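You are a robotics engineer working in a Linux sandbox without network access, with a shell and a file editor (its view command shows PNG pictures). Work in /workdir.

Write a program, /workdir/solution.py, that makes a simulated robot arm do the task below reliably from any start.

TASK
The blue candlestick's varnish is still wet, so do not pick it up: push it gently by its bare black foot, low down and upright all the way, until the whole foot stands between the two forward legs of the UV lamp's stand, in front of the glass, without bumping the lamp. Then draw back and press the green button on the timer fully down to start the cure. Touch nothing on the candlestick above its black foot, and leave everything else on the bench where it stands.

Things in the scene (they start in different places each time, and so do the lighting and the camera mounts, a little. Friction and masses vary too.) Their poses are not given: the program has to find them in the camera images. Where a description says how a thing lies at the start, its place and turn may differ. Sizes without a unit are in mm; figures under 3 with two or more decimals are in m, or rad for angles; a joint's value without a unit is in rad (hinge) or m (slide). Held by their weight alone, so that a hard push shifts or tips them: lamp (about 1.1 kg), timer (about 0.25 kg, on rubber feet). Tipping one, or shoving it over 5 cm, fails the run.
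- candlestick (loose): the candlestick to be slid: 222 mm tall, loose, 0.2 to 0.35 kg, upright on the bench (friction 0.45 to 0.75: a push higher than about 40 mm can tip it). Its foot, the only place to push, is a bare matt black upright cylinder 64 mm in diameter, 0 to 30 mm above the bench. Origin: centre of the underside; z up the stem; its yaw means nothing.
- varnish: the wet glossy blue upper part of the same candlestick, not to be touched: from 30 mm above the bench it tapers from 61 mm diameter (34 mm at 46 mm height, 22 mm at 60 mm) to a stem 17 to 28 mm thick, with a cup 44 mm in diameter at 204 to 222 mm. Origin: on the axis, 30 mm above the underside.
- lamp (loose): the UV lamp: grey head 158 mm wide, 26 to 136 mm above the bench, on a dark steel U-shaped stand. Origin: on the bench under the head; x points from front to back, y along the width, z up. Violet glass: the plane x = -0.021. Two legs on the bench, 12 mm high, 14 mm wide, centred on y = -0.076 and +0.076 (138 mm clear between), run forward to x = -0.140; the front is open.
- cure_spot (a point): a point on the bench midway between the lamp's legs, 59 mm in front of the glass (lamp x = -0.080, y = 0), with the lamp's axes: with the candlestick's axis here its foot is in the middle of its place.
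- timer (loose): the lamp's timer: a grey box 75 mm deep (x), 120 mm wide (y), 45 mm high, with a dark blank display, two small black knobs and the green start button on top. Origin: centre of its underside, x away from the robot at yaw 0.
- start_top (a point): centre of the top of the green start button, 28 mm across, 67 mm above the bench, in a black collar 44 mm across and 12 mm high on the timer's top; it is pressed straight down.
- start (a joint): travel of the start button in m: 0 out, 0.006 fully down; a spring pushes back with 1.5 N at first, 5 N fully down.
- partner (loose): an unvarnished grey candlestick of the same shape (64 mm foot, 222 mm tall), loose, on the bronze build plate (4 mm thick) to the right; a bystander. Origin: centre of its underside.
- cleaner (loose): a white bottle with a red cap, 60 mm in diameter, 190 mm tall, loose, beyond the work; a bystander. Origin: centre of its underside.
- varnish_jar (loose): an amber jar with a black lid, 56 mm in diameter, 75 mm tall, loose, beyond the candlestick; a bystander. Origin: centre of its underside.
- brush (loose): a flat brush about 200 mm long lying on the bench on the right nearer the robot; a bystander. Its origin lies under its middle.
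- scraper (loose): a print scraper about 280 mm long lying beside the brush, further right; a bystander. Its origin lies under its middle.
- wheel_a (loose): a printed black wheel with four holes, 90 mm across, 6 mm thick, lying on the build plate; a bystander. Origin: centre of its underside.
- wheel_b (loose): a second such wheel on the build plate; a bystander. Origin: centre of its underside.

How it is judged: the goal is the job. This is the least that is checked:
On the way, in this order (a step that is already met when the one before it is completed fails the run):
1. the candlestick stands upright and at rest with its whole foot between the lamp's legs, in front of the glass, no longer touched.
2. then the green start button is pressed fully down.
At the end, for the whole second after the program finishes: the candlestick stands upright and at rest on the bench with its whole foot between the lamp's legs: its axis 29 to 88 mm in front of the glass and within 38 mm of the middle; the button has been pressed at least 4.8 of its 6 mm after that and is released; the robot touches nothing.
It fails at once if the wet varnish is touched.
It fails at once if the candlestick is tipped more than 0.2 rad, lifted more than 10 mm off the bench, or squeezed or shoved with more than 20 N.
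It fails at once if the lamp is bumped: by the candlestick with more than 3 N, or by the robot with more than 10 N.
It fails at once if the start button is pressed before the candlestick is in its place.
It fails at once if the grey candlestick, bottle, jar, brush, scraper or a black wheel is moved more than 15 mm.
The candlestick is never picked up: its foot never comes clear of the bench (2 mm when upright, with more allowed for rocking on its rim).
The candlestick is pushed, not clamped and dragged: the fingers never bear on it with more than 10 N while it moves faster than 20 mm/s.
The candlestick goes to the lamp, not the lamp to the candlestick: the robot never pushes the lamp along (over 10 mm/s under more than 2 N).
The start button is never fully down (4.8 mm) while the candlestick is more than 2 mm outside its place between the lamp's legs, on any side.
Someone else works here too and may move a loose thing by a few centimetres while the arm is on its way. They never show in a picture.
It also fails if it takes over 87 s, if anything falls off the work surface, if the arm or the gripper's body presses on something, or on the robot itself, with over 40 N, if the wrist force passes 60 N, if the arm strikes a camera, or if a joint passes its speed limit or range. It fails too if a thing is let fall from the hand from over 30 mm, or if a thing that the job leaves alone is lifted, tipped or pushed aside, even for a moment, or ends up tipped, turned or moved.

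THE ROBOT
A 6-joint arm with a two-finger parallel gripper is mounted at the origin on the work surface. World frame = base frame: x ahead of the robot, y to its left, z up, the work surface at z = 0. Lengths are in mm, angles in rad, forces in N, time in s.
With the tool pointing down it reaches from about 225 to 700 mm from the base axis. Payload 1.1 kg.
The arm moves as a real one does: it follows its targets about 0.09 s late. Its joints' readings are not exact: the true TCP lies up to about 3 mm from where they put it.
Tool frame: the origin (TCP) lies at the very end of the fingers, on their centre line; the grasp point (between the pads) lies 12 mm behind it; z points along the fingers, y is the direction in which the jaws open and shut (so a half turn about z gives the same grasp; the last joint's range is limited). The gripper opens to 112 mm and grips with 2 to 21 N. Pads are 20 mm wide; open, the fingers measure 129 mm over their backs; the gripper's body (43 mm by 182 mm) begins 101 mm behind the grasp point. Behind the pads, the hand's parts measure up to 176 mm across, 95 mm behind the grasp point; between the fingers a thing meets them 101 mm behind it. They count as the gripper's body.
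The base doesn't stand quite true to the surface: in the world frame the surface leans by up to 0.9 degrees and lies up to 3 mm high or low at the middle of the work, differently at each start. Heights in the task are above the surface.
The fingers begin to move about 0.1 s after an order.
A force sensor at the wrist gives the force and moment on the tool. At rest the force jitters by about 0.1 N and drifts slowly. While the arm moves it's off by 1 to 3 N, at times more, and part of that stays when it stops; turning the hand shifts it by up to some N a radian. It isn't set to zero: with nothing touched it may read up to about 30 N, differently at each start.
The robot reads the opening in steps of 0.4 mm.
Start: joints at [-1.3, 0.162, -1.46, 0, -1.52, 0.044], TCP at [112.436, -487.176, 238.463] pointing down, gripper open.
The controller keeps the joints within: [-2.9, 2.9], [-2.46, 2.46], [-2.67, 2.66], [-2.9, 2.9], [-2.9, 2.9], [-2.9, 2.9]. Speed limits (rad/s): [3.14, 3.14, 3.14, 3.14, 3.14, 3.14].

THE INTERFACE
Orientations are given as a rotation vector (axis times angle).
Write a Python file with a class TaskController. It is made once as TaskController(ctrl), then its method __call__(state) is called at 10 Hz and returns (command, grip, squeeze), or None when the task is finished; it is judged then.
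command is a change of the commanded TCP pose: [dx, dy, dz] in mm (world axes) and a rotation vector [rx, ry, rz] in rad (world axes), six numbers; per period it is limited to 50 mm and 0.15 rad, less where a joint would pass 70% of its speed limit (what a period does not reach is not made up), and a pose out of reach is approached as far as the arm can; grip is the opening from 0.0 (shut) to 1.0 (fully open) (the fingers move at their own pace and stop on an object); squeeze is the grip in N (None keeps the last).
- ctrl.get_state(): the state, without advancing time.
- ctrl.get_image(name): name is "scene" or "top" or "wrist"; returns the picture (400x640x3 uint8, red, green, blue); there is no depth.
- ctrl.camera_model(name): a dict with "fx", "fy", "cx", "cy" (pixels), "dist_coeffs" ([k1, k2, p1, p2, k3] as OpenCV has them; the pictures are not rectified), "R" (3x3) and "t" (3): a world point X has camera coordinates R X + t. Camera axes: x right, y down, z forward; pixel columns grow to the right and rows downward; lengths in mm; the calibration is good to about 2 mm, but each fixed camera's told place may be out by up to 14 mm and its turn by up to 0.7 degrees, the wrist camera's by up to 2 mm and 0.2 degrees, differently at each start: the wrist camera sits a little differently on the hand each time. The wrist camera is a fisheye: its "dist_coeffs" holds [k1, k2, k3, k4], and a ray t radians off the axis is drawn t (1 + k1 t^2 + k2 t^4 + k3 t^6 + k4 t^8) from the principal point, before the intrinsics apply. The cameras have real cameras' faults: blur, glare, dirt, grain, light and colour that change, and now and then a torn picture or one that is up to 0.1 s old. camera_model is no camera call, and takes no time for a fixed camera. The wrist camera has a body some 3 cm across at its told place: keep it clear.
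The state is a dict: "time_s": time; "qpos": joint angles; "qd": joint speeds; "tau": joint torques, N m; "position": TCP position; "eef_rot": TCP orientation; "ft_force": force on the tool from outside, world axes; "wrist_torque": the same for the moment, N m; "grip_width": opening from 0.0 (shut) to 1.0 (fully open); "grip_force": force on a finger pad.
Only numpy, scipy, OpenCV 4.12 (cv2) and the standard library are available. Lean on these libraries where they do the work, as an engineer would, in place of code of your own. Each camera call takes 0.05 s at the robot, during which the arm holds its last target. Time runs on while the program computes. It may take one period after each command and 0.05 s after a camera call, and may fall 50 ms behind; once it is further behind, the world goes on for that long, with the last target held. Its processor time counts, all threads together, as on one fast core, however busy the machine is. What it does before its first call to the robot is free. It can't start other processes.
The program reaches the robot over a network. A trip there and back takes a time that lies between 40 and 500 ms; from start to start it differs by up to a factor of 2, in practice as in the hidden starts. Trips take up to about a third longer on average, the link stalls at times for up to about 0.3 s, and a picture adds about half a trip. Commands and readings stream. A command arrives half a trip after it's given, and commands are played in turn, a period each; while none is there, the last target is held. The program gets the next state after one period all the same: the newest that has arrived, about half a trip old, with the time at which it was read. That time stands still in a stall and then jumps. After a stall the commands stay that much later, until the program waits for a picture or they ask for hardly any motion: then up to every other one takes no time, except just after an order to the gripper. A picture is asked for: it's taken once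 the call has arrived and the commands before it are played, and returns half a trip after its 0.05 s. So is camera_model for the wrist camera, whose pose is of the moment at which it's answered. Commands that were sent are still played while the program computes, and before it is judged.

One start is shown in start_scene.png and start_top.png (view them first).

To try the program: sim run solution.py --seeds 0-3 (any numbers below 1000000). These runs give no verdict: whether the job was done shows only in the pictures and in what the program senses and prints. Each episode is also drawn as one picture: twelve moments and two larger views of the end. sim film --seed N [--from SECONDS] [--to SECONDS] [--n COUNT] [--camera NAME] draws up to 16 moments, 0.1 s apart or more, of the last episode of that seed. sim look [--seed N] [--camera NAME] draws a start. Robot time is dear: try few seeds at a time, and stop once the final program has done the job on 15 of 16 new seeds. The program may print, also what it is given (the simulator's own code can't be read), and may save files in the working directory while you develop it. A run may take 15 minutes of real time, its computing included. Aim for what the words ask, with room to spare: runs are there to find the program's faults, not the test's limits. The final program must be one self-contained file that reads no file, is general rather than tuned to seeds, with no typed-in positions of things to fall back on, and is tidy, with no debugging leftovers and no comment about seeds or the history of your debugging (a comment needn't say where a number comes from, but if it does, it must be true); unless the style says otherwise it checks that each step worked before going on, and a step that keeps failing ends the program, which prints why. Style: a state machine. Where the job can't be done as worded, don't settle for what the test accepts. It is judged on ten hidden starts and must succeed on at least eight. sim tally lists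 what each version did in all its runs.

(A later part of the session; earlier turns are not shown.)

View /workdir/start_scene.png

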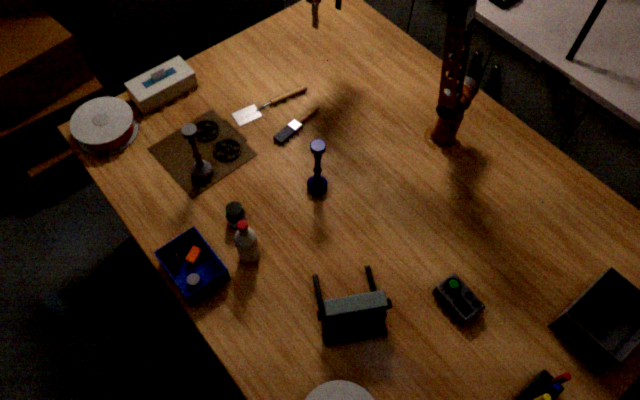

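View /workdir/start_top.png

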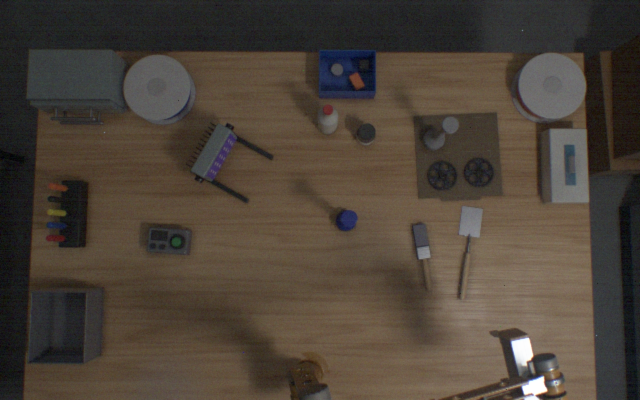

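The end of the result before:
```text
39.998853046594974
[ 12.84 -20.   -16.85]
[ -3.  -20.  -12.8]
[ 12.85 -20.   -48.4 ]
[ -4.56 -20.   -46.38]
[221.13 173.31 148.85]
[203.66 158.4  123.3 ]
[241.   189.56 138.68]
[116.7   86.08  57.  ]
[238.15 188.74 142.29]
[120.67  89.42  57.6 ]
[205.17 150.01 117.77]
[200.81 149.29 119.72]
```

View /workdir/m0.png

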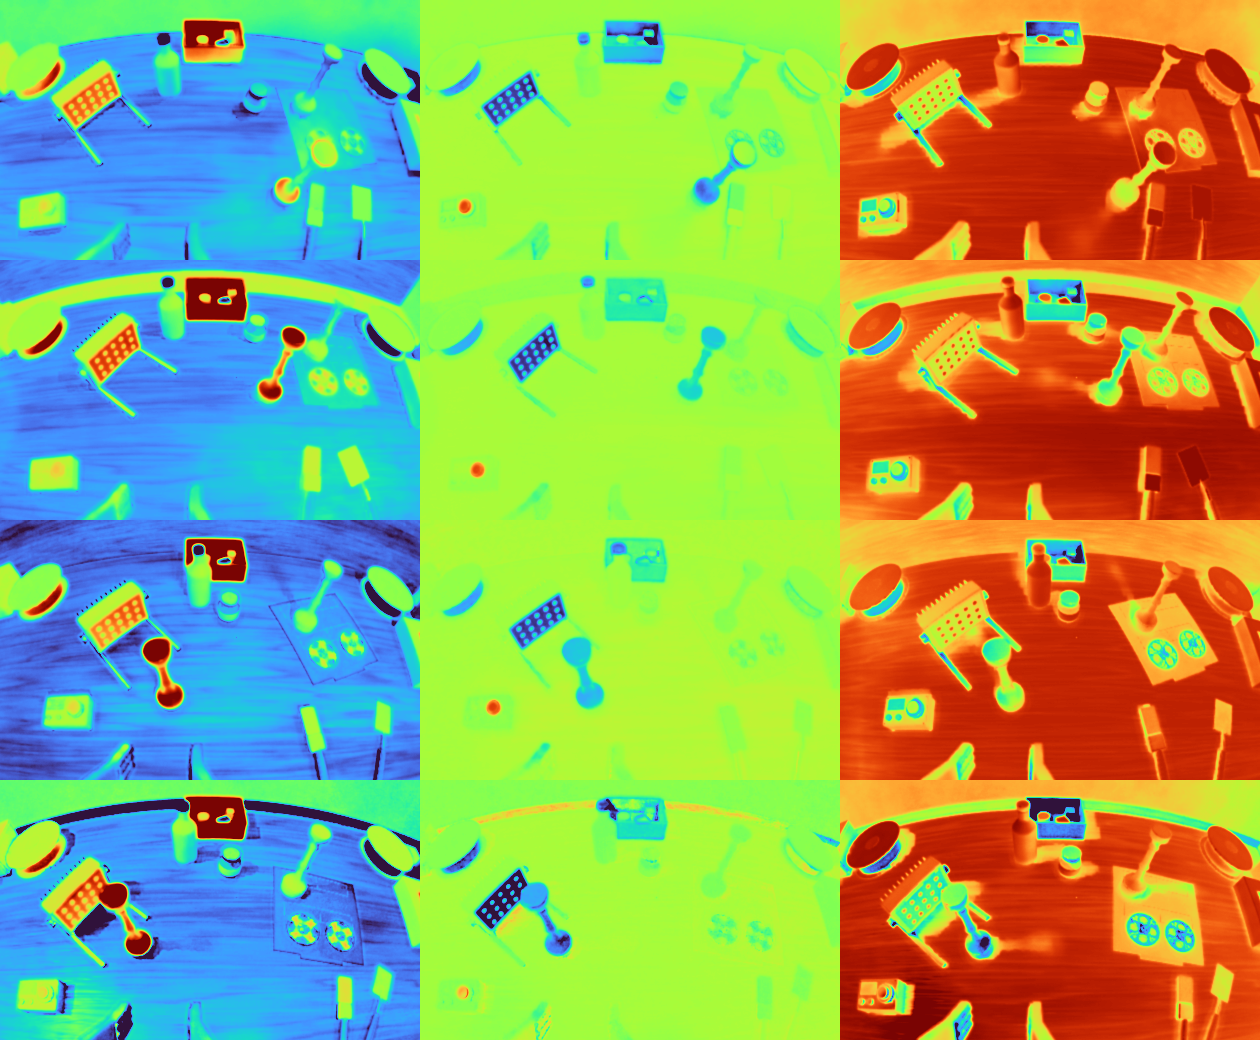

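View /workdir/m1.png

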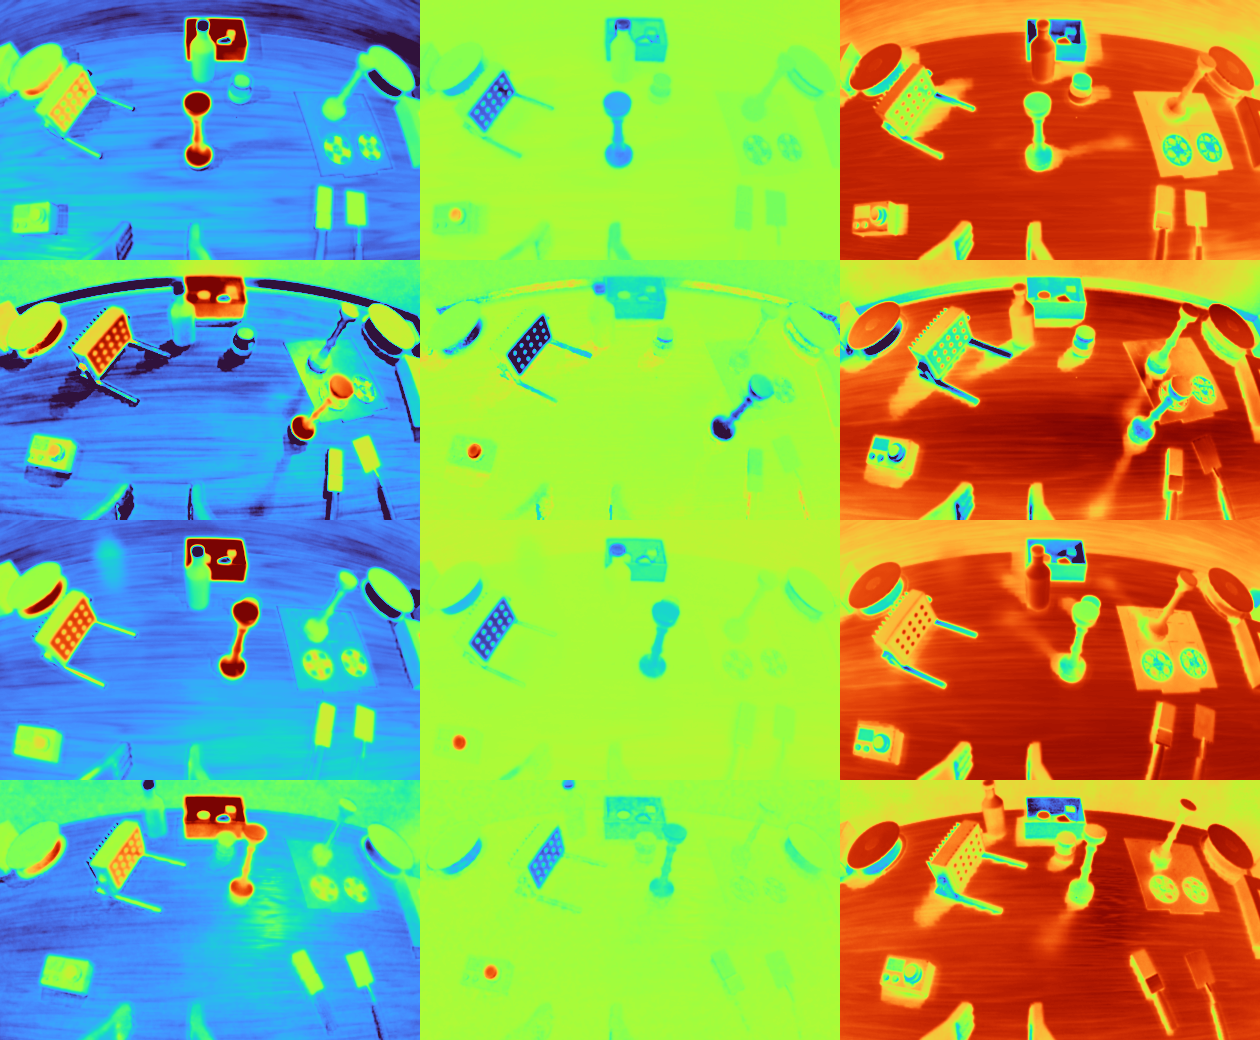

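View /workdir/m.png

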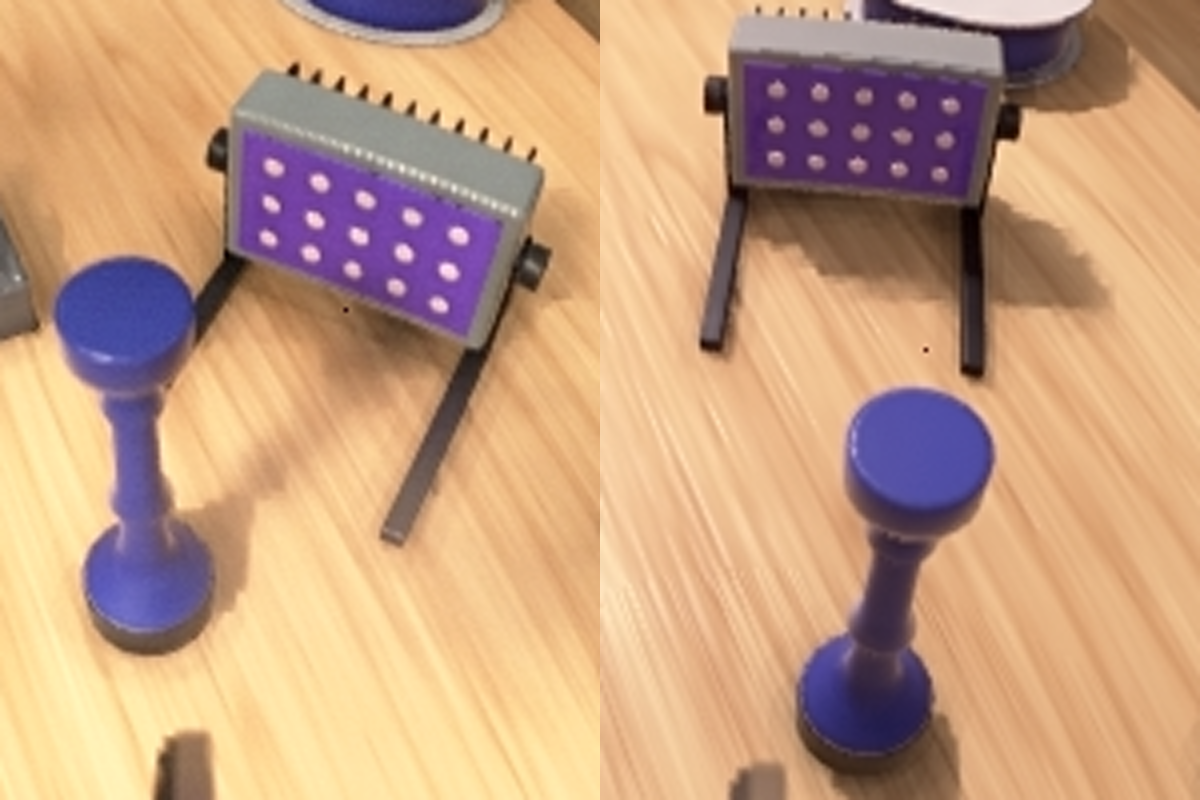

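```bash
cd /workdir; cat > dev/a4.py <<'E'
import pickle,numpy as np,cv2,glob
from scipy.spatial.transform import Rotation as Rot
np.set_printoptions(precision=3,suppress=True,linewidth=150)
D=[pickle.load(open(f,'rb')) for f in sorted(glob.glob('dev/d/p2_*'))]
o=[]
for d in D:
    _,im,m,st=d[1][1]
    K=np.array([[m['fx'],0,m['cx']],[0,m['fy'],m['cy']],[0,0,1]])
    R=Rot.from_rotvec(st['eef_rot']).as_matrix();C=R.T@(-m['R'].T@m['t']-st['position'])
    print(C,Rot.from_matrix(R.T@m['R'].T).as_rotvec(),st['grip_width']*112)
    c=cv2.resize(im[210:290,220:345,::-1],None,fx=5,fy=5,interpolation=cv2.INTER_CUBIC)
    for y in (-20,20):
        P=np.array([[10,y,0],[-10,y,0],[-10,y,-24],[10,y,-24.]])@R.T+st['position']
        q=cv2.fisheye.projectPoints((P@m['R'].T+m['t'])[None],np.zeros(3),np.zeros(3),K,m['dist_coeffs'])[0][0]
        cv2.polylines(c,[np.int32((q-[220,210]+.4)*5)],True,(0,255,0))
    o.append(c)
cv2.imwrite('m.png',np.vstack([np.hstack(o[i:i+2]) for i in (0,2,4,6)]))
E
python3 dev/a4.py
```

View /workdir/m.png

```text
[  64.76    24.45  -172.899] [-0.181 -0.182  1.563] 39.998853046594974
[  64.751   24.453 -172.901] [-0.181 -0.182  1.563] 39.998853046594974
[  64.757   24.45  -172.905] [-0.181 -0.182  1.563] 39.998853046594974
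[  64.746   24.457 -172.903] [-0.181 -0.182  1.563] 39.998853046594974
[  64.754   24.45  -172.91 ] [-0.181 -0.182  1.563] 39.998853046594974
[  64.753   24.453 -172.903] [-0.181 -0.182  1.563] 39.998853046594974
[  64.759   24.45  -172.905] [-0.181 -0.182  1.563] 39.998853046594974
[  64.759   24.45  -172.903] [-0.181 -0.182  1.563] 39.998853046594974
```

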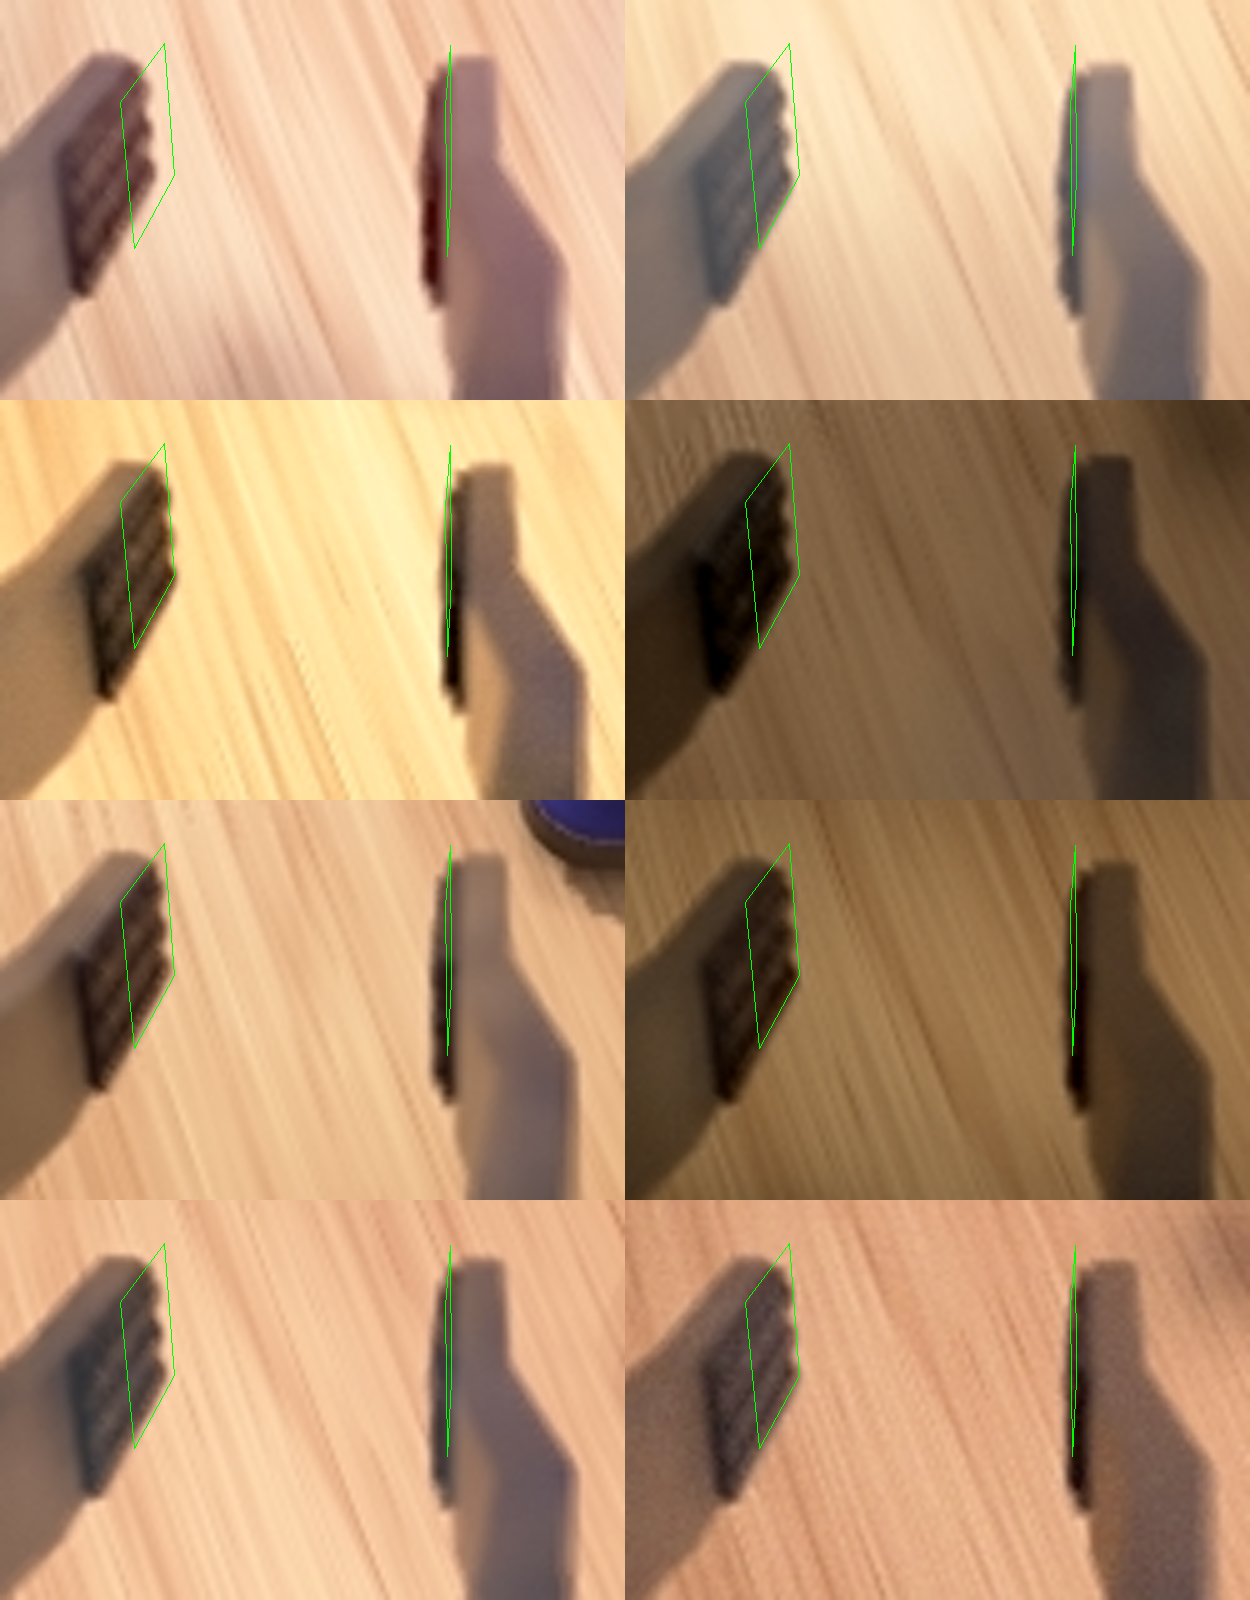

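```bash
cd /workdir; cat > dev/part1.py <<'E'
"""Push a wet candlestick by its foot into the UV lamp's stand, then start the timer.

The hand leans back from the candlestick with its fingers part open, so that the two
fingertips form a fork that centres the round foot.  Things are found in the wrist camera by
fitting their outlines to the picture, and are measured again at every stop.  The height of
the bench and the stroke of the button are felt with the wrist force sensor.

Units: mm, rad, N, s.  A place is (x, y, yaw); a hand pose is (x, y, z, heading, lean).
"""
from collections import Counter, namedtuple

import cv2
import numpy as np
from scipy import ndimage
from scipy.optimize import differential_evolution
from scipy.spatial.transform import Rotation

# ---------------------------------------------------------------- the things

FOOT_RADIUS, FOOT_HEIGHT = 32.0, 30.0
CANDLESTICK_HEIGHT = 222.0
CANDLESTICK_PROFILE = [(0, 32), (30, 32), (46, 17), (60, 14), (190, 14), (204, 22), (222, 22)]
BUTTON_RADIUS, BUTTON_HEIGHT, BUTTON_STROKE = 14.0, 67.0, 6.0
# The lamp's place is its cure spot; its x axis points from there to the glass.
GLASS_X, GLASS_HALF_WIDTH, GLASS_BOTTOM, GLASS_TOP = 59.0, 71.0, 34.0, 128.0
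LEG_TIP_X, LEG_Y, LEG_HALF_WIDTH, LEG_HEIGHT = -60.0, 76.0, 7.0, 12.0
WOOD_COLOUR = np.log([1.0, 0.77, 0.60]).astype(np.float32)


def unit(angle):
    """Horizontal unit vector(s) at the given angle(s)."""
    return np.stack([np.cos(angle), np.sin(angle)], axis=-1)


def turn(xy, angle):
    """Turn horizontal vectors about the vertical."""
    return xy[..., :1] * unit(angle) + xy[..., 1:2] * unit(angle + np.pi / 2)


def wrap(angle):
    return (angle + np.pi) % (2 * np.pi) - np.pi


def grid(*axes):
    """All combinations of the axes' values, along the last dimension."""
    return np.stack(np.meshgrid(*axes, indexing="ij"), axis=-1)


# ---------------------------------------------------------------- seeing

# Points on an outline, their outward normals, and the colour cue that is higher inside it.
Edge = namedtuple("Edge", "cue points normals")
# A round thing's outline is given for a camera that looks along the thing's x axis.
Shape = namedtuple("Shape", "edges is_round min_score")


def rim(cue, radius, z_near, z_far, count):
    """Outline of an upright cylinder seen from above: near half below, far half on top."""
    normals = unit((np.arange(count) + 0.5) * 2 * np.pi / count)
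    z = np.where(normals[:, 0] < 0, z_near, z_far)
    return Edge(cue, np.c_[radius * normals, z], np.c_[normals, np.zeros(count)])


def sides(cue, start, end, offset, count):
    """Two parallel outlines, at plus and minus `offset` from a centre line."""
    line, offset = np.linspace(start, end, count), np.array(offset, float)
    normals = np.tile(offset / np.linalg.norm(offset), (count, 1))
    return Edge(cue, np.r_[line + offset, line - offset], np.r_[normals, -normals])


def candlestick_edges(foot_cue, stem_cue):
    return [rim(foot_cue, FOOT_RADIUS, 0, FOOT_HEIGHT, 24),
            sides(stem_cue, (0, 0, 80), (0, 0, 170), (0, 10, 0), 5),
            rim(stem_cue, 22, 204, CANDLESTICK_HEIGHT, 10)]


def lamp_edges():
    middle, half_height = (GLASS_TOP + GLASS_BOTTOM) / 2, (GLASS_TOP - GLASS_BOTTOM) / 2
    edges = [sides("violet", (GLASS_X, -60, middle), (GLASS_X, 60, middle), (0, 0, half_height), 7),
             sides("violet", (GLASS_X, 0, 45), (GLASS_X, 0, 117), (0, GLASS_HALF_WIDTH, 0), 5)]
    for y in (-LEG_Y, LEG_Y):
        tip = np.linspace((LEG_TIP_X, y - 4, 0), (LEG_TIP_X, y + 4, 0), 5)
        edges += [Edge("dark", tip, np.tile([-1.0, 0, 0], (5, 1))),
                  sides("dark", (LEG_TIP_X + 5, y, LEG_HEIGHT / 2), (40, y, LEG_HEIGHT / 2),
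                        (0, LEG_HALF_WIDTH + 1, 0), 8)]
    return edges


CANDLESTICK = Shape(candlestick_edges("dark", "blue")
                    + [rim("blue", 30.5, FOOT_HEIGHT, FOOT_HEIGHT, 16)], True, 0.3)
LAMP = Shape(lamp_edges(), False, 0.3)
BUTTON = Shape([rim("green", BUTTON_RADIUS, BUTTON_HEIGHT - 4, BUTTON_HEIGHT, 20)], True, 0.3)
PARTNER = Shape(candlestick_edges("grey", "grey"), True, 0.12)
BOTTLE = Shape([rim("red", 15, 175, 190, 10),
                sides("grey", (0, 0, 10), (0, 0, 110), (0, 30, 0), 6)], True, 0.2)


class WristCamera:
    """The wrist camera's lens and its place on the hand."""

    def __init__(self, model, state):
        self.matrix = np.array([[model["fx"], 0, model["cx"]],
                                [0, model["fy"], model["cy"]], [0, 0, 1]])
        self.distortion = np.asarray(model["dist_coeffs"], float)
        world_to_tool = Rotation.from_rotvec(state["eef_rot"]).inv()
        camera_to_world = Rotation.from_matrix(model["R"]).inv()
        self.rotation = world_to_tool * camera_to_world
        self.position = world_to_tool.apply(-camera_to_world.apply(model["t"]) - state["position"])
        pixels = grid(np.arange(1.5, 400, 4), np.arange(1.5, 640, 4))[..., ::-1].copy()
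        rays = cv2.fisheye.undistortPoints(pixels, self.matrix, self.distortion)
        self.rays = np.dstack([rays, np.ones(rays.shape[:2])]) @ self.rotation.as_matrix().T
        self.in_lens = np.linalg.norm(pixels - self.matrix[:2, 2], axis=-1) < 300

    def clear_view(self, opening):
        """Mask of the pixels that neither the hand nor the rim of the lens covers."""
        def crossing(x):
            reach = (x - self.position[0]) / np.minimum(self.rays[..., :1], -1e-6)
            points = self.position + reach * self.rays
            return np.abs(points[..., 1]) - opening / 2, points[..., 2]

        clear = self.in_lens & (crossing(24)[1] > -92)
        for x in (-12, -4, 4, 12):
            y, z = crossing(x)
            clear &= (z > 2) | (y < -4) | (y > 11 - 0.3 * z)
        return cv2.resize(clear.astype(np.float32), (640, 400), interpolation=cv2.INTER_NEAREST)


class View:
    """One wrist picture, taken with the arm at rest."""

    def __init__(self, image, camera, state, opening, bench_z):
        tool = Rotation.from_rotvec(state["eef_rot"])
        self.camera, self.bench_z = camera, bench_z
        self.rotation = (tool * camera.rotation).as_matrix()
        self.position = state["position"] + tool.apply(camera.position)
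        self.clear = camera.clear_view(opening)
        # Log colours, balanced on the wood, hardly depend on the light.
        colour = np.log(cv2.GaussianBlur(image.astype(np.float32), (0, 0), 0.8) + 12)
        middle = np.s_[100:280:4, 120:520:4]
        colour += WOOD_COLOUR - np.median(colour[middle][self.clear[middle] > 0], axis=0)
        r, g, b = cv2.split(colour)
        self.cues = {
            "dark": 0.6 * (np.minimum(b - r, 0.1) - r),
            "blue": 1.5 * np.maximum(b - np.maximum(r, g), -0.2),
            "violet": 2.5 * np.maximum(np.minimum(r, b) - g, 0),
            "green": 3.0 * np.maximum(g - np.maximum(r, b), 0),
            "red": 1.5 * np.maximum(r - np.maximum(g, b), 0.4),
            "grey": -2.5 * np.minimum(np.abs(b - r), 0.6),
        }

    def project(self, points):
        """Pixels of points whose z is their height above the bench."""
        local = (points + [0, 0, self.bench_z] - self.position) @ self.rotation
        flat = local[..., :2] / np.maximum(local[..., 2:], 1e-3)
        pixels = cv2.fisheye.distortPoints(flat.reshape(1, -1, 2), self.camera.matrix,
                                           self.camera.distortion)
        return pixels.reshape(flat.shape).astype(np.float32)

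    @staticmethod
    def sample(picture, pixels):
        return cv2.remap(picture, pixels, None, cv2.INTER_LINEAR)

    def hide_candlestick(self, place):
        """Leave the candlestick's pixels out of all further measurements in this picture."""
        circle = unit(np.linspace(0, 2 * np.pi, 16))
        rings = self.project(np.array([np.c_[place[:2] + (radius + 4) * circle, np.full(16, z)]
                                       for z, radius in CANDLESTICK_PROFILE]))
        for lower, upper in zip(rings, rings[1:]):
            cv2.fillConvexPoly(self.clear, cv2.convexHull(np.int32(np.r_[lower, upper])), 0)

    def score(self, shape, places, margin):
        """Mean contrast across the shape's outline for each place, from -1 to 1."""
        yaw = places[:, 2:]
        if shape.is_round:
            away = places[:, :2] - self.position[:2]
            yaw = np.arctan2(away[:, 1:], away[:, :1])
        total, seen, count = 0.0, 0.0, 0
        for edge in shape.edges:
            values, weight = [], 1.0
            for points in (edge.points - margin * edge.normals, edge.points + margin * edge.normals):
                xy = places[:, None, :2] + turn(points, yaw)
                pixels = self.project(np.dstack([xy, np.broadcast_to(points[:, 2], xy.shape[:2])]))
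                values.append(self.sample(self.cues[edge.cue], pixels))
                weight = weight * self.sample(self.clear, pixels)
            total += (weight * np.tanh(values[0] - values[1])).sum(axis=1)
            seen += weight.sum(axis=1)
            count += len(edge.points)
        return total / np.maximum(seen, 0.5 * count)

    def best_fit(self, shape, places):
        """Pick the best of some coarse places and refine it; None if the outline fits badly."""
        place = places[np.argmax(self.score(shape, places, 8.0))]
        pixel_size = np.linalg.norm(self.position - [*place[:2], 0]) / self.camera.matrix[0, 0]
        steps = np.arange(-3, 4)
        for step in (3.0, 1.0):
            yaws = [0.0] if shape.is_round else steps * step / 100
            places = place + grid(steps * step, steps * step, yaws).reshape(-1, 3)
            scores = self.score(shape, places, max(1.5 * step, 1.8 * pixel_size))
            place = places[np.argmax(scores)]
        self.last = scores.max()
        return place if scores.max() >= shape.min_score else None

    def find_near(self, shape, place, distance=60):
        """Measure a thing again, allowing for someone having moved it."""
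        shifts = np.arange(-distance, distance + 1, 10 if shape is LAMP else 6)
        yaws = [0.0] if shape.is_round else np.arange(-3, 4) * 0.1
        return self.best_fit(shape, place + grid(shifts, shifts, yaws).reshape(-1, 3))

    def find(self, shape):
        """Search the whole bench for a thing."""
        cells = grid(np.arange(150, 900, 10.0), np.arange(-600, 650, 10.0), [0.0])[:, :, 0]
        if shape.is_round:
            return self.best_fit(shape, cells.reshape(-1, 3))
        violet = cv2.GaussianBlur(self.cues["violet"] * self.clear, (0, 0), 8)
        violet = self.sample(violet, self.project(cells + [0, 0, (GLASS_BOTTOM + GLASS_TOP) / 2]))
        glass = cells.reshape(-1, 3)[np.argmax(violet)]
        shifts = np.arange(-30, 31, 10)
        places = glass + grid(shifts, shifts, np.arange(-np.pi, np.pi, 0.1)).reshape(-1, 3)
        places[:, :2] -= GLASS_X * unit(places[:, 2])
        return self.best_fit(shape, places)
E
cat > dev/t1.py <<'E'
import sys,pickle,glob,time; sys.path.insert(0,'dev')
from part1 import *
np.set_printoptions(precision=2,suppress=True,linewidth=150)
D=[pickle.load(open(f,'rb')) for f in sorted(glob.glob('dev/d/p2_*'))]
def draw(c,v,sh,p,S=2):
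    yaw=np.arctan2(*(p[:2]-v.position[:2])[::-1]) if sh.is_round else p[2]
    for e in sh.edges:
        for q in v.project(np.c_[p[:2]+turn(e.points,np.array(yaw)),e.points[:,2]]): cv2.circle(c,tuple(np.int32(np.clip((q+.5)*S,-9,5000))),1,(0,255,0),-1)
if __name__=='__main__':
  o=[]
  for d in D:
    cam=WristCamera(d[1][0][2],d[1][0][3]); pl={}
    for k in (0,1):
        _,im,m,st=d[1][k]; t=time.process_time(); v=View(im,cam,st,40,0); s=''
        c=cv2.resize(np.uint8(np.clip(im[...,::-1]*(150/np.median(im[100:250,200:400])),0,255)),None,fx=2,fy=2)
        for n,sh in dict(c=CANDLESTICK,l=LAMP,b=BUTTON,p=PARTNER,bo=BOTTLE).items():
            if k and pl[n] is None: continue
            p=v.find_near(sh,pl[n]) if k else v.find(sh); pl[n]=p
            s+=f' {n} {p if p is None or n=="l" else p[:2]} {v.last:.2f}'
            if p is not None:
                draw(c,v,sh,p)
                if n=='c': v.hide_candlestick(p)
        print(s,'%.2f'%(time.process_time()-t))
        c[cv2.Canny(np.uint8(cv2.resize(v.clear,None,fx=2,fy=2)*255),50,100)>0]=(0,0,255)
        o.append(c[:620,240:1080])
  for j in range(2): cv2.imwrite(f'm{j}.png',np.vstack([np.hstack(o[i:i+2]) for i in range(8*j,8*j+8,2)]))
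E
python3 dev/t1.py
```

View /workdir/m0.png

View /workdir/m1.png

```text
 c None 0.22 l [595.17 151.42   0.73] 0.56 b [384. 270.] 0.82 p [ 435. -263.] 0.36 bo [719.  11.] 0.51 1.08
 l [595.17 148.42   0.73] 0.59 b [384. 264.] 0.78 p None 0.01 bo [718.   7.] 0.45 0.15
 c [ 581. -230.] 0.49 l [613.44  85.35   0.91] 0.56 b [375. 236.] 0.72 p [ 733. -394.] 0.30 bo [780.  10.] 0.43 1.01
 c None 0.22 l [615.44  87.35   0.91] 0.58 b [376. 233.] 0.76 p None 0.00 bo [782.  10.] 0.53 0.14
 c [462.   2.] 0.52 l [578.17  78.42   0.73] 0.55 b [423. 204.] 0.78 p [ 685. -349.] 0.51 bo [749. -62.] 0.45 0.84
 c [464.  -1.] 0.36 l [581.17  78.42   0.74] 0.53 b [428. 200.] 0.77 p None 0.00 bo [750. -62.] 0.46 0.14
 c [491.  73.] 0.50 l [541.44 152.35   0.89] 0.59 b [367. 274.] 0.60 p [ 665. -309.] 0.56 bo [765. -28.] 0.61 0.82
 c [490.  74.] 0.47 l [539.44 153.35   0.9 ] 0.55 b [366. 273.] 0.68 p None 0.10 bo [761. -24.] 0.63 0.15
 c [511. -60.] 0.43 l [612.07 189.58   1.11] 0.55 b [364. 294.] 0.49 p [ 674. -434.] 0.46 bo [767. -71.] 0.45 0.87
 c [511. -58.] 0.36 l [613.07 191.58   1.1 ] 0.56 b [364. 293.] 0.39 p None 0.00 bo [766. -69.] 0.57 0.14
 c [ 479. -300.] 0.42 l [645.07  95.58   1.08] 0.65 b [413. 250.] 0.80 p [844. -23.] 0.25 bo [747. -23.] 0.35 0.84
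 c None 0.00 l [647.07  96.58   1.07] 0.61 b [416. 243.] 0.76 p [845.  36.] 0.17 bo [743. -21.] 0.48 0.14
 c [ 533. -136.] 0.50 l [586.35 178.95   1.15] 0.59 b [345. 280.] 0.78 p [ 659. -375.] 0.45 bo [744. -59.] 0.43 0.87
 c [ 534. -136.] 0.49 l [587.35 179.95   1.14] 0.60 b [346. 276.] 0.75 p None 0.00 bo [740. -59.] 0.54 0.14
 c [ 632. -165.] 0.38 l [669.35  52.95   1.19] 0.50 b [410. 208.] 0.83 p [ 802. -139.] 0.29 bo [867.  61.] 0.44 0.89
 c [ 633. -165.] 0.34 l [670.35  52.95   1.19] 0.55 b [413. 203.] 0.79 p [ 791. -167.] 0.18 bo [863.  62.] 0.37 0.16
```

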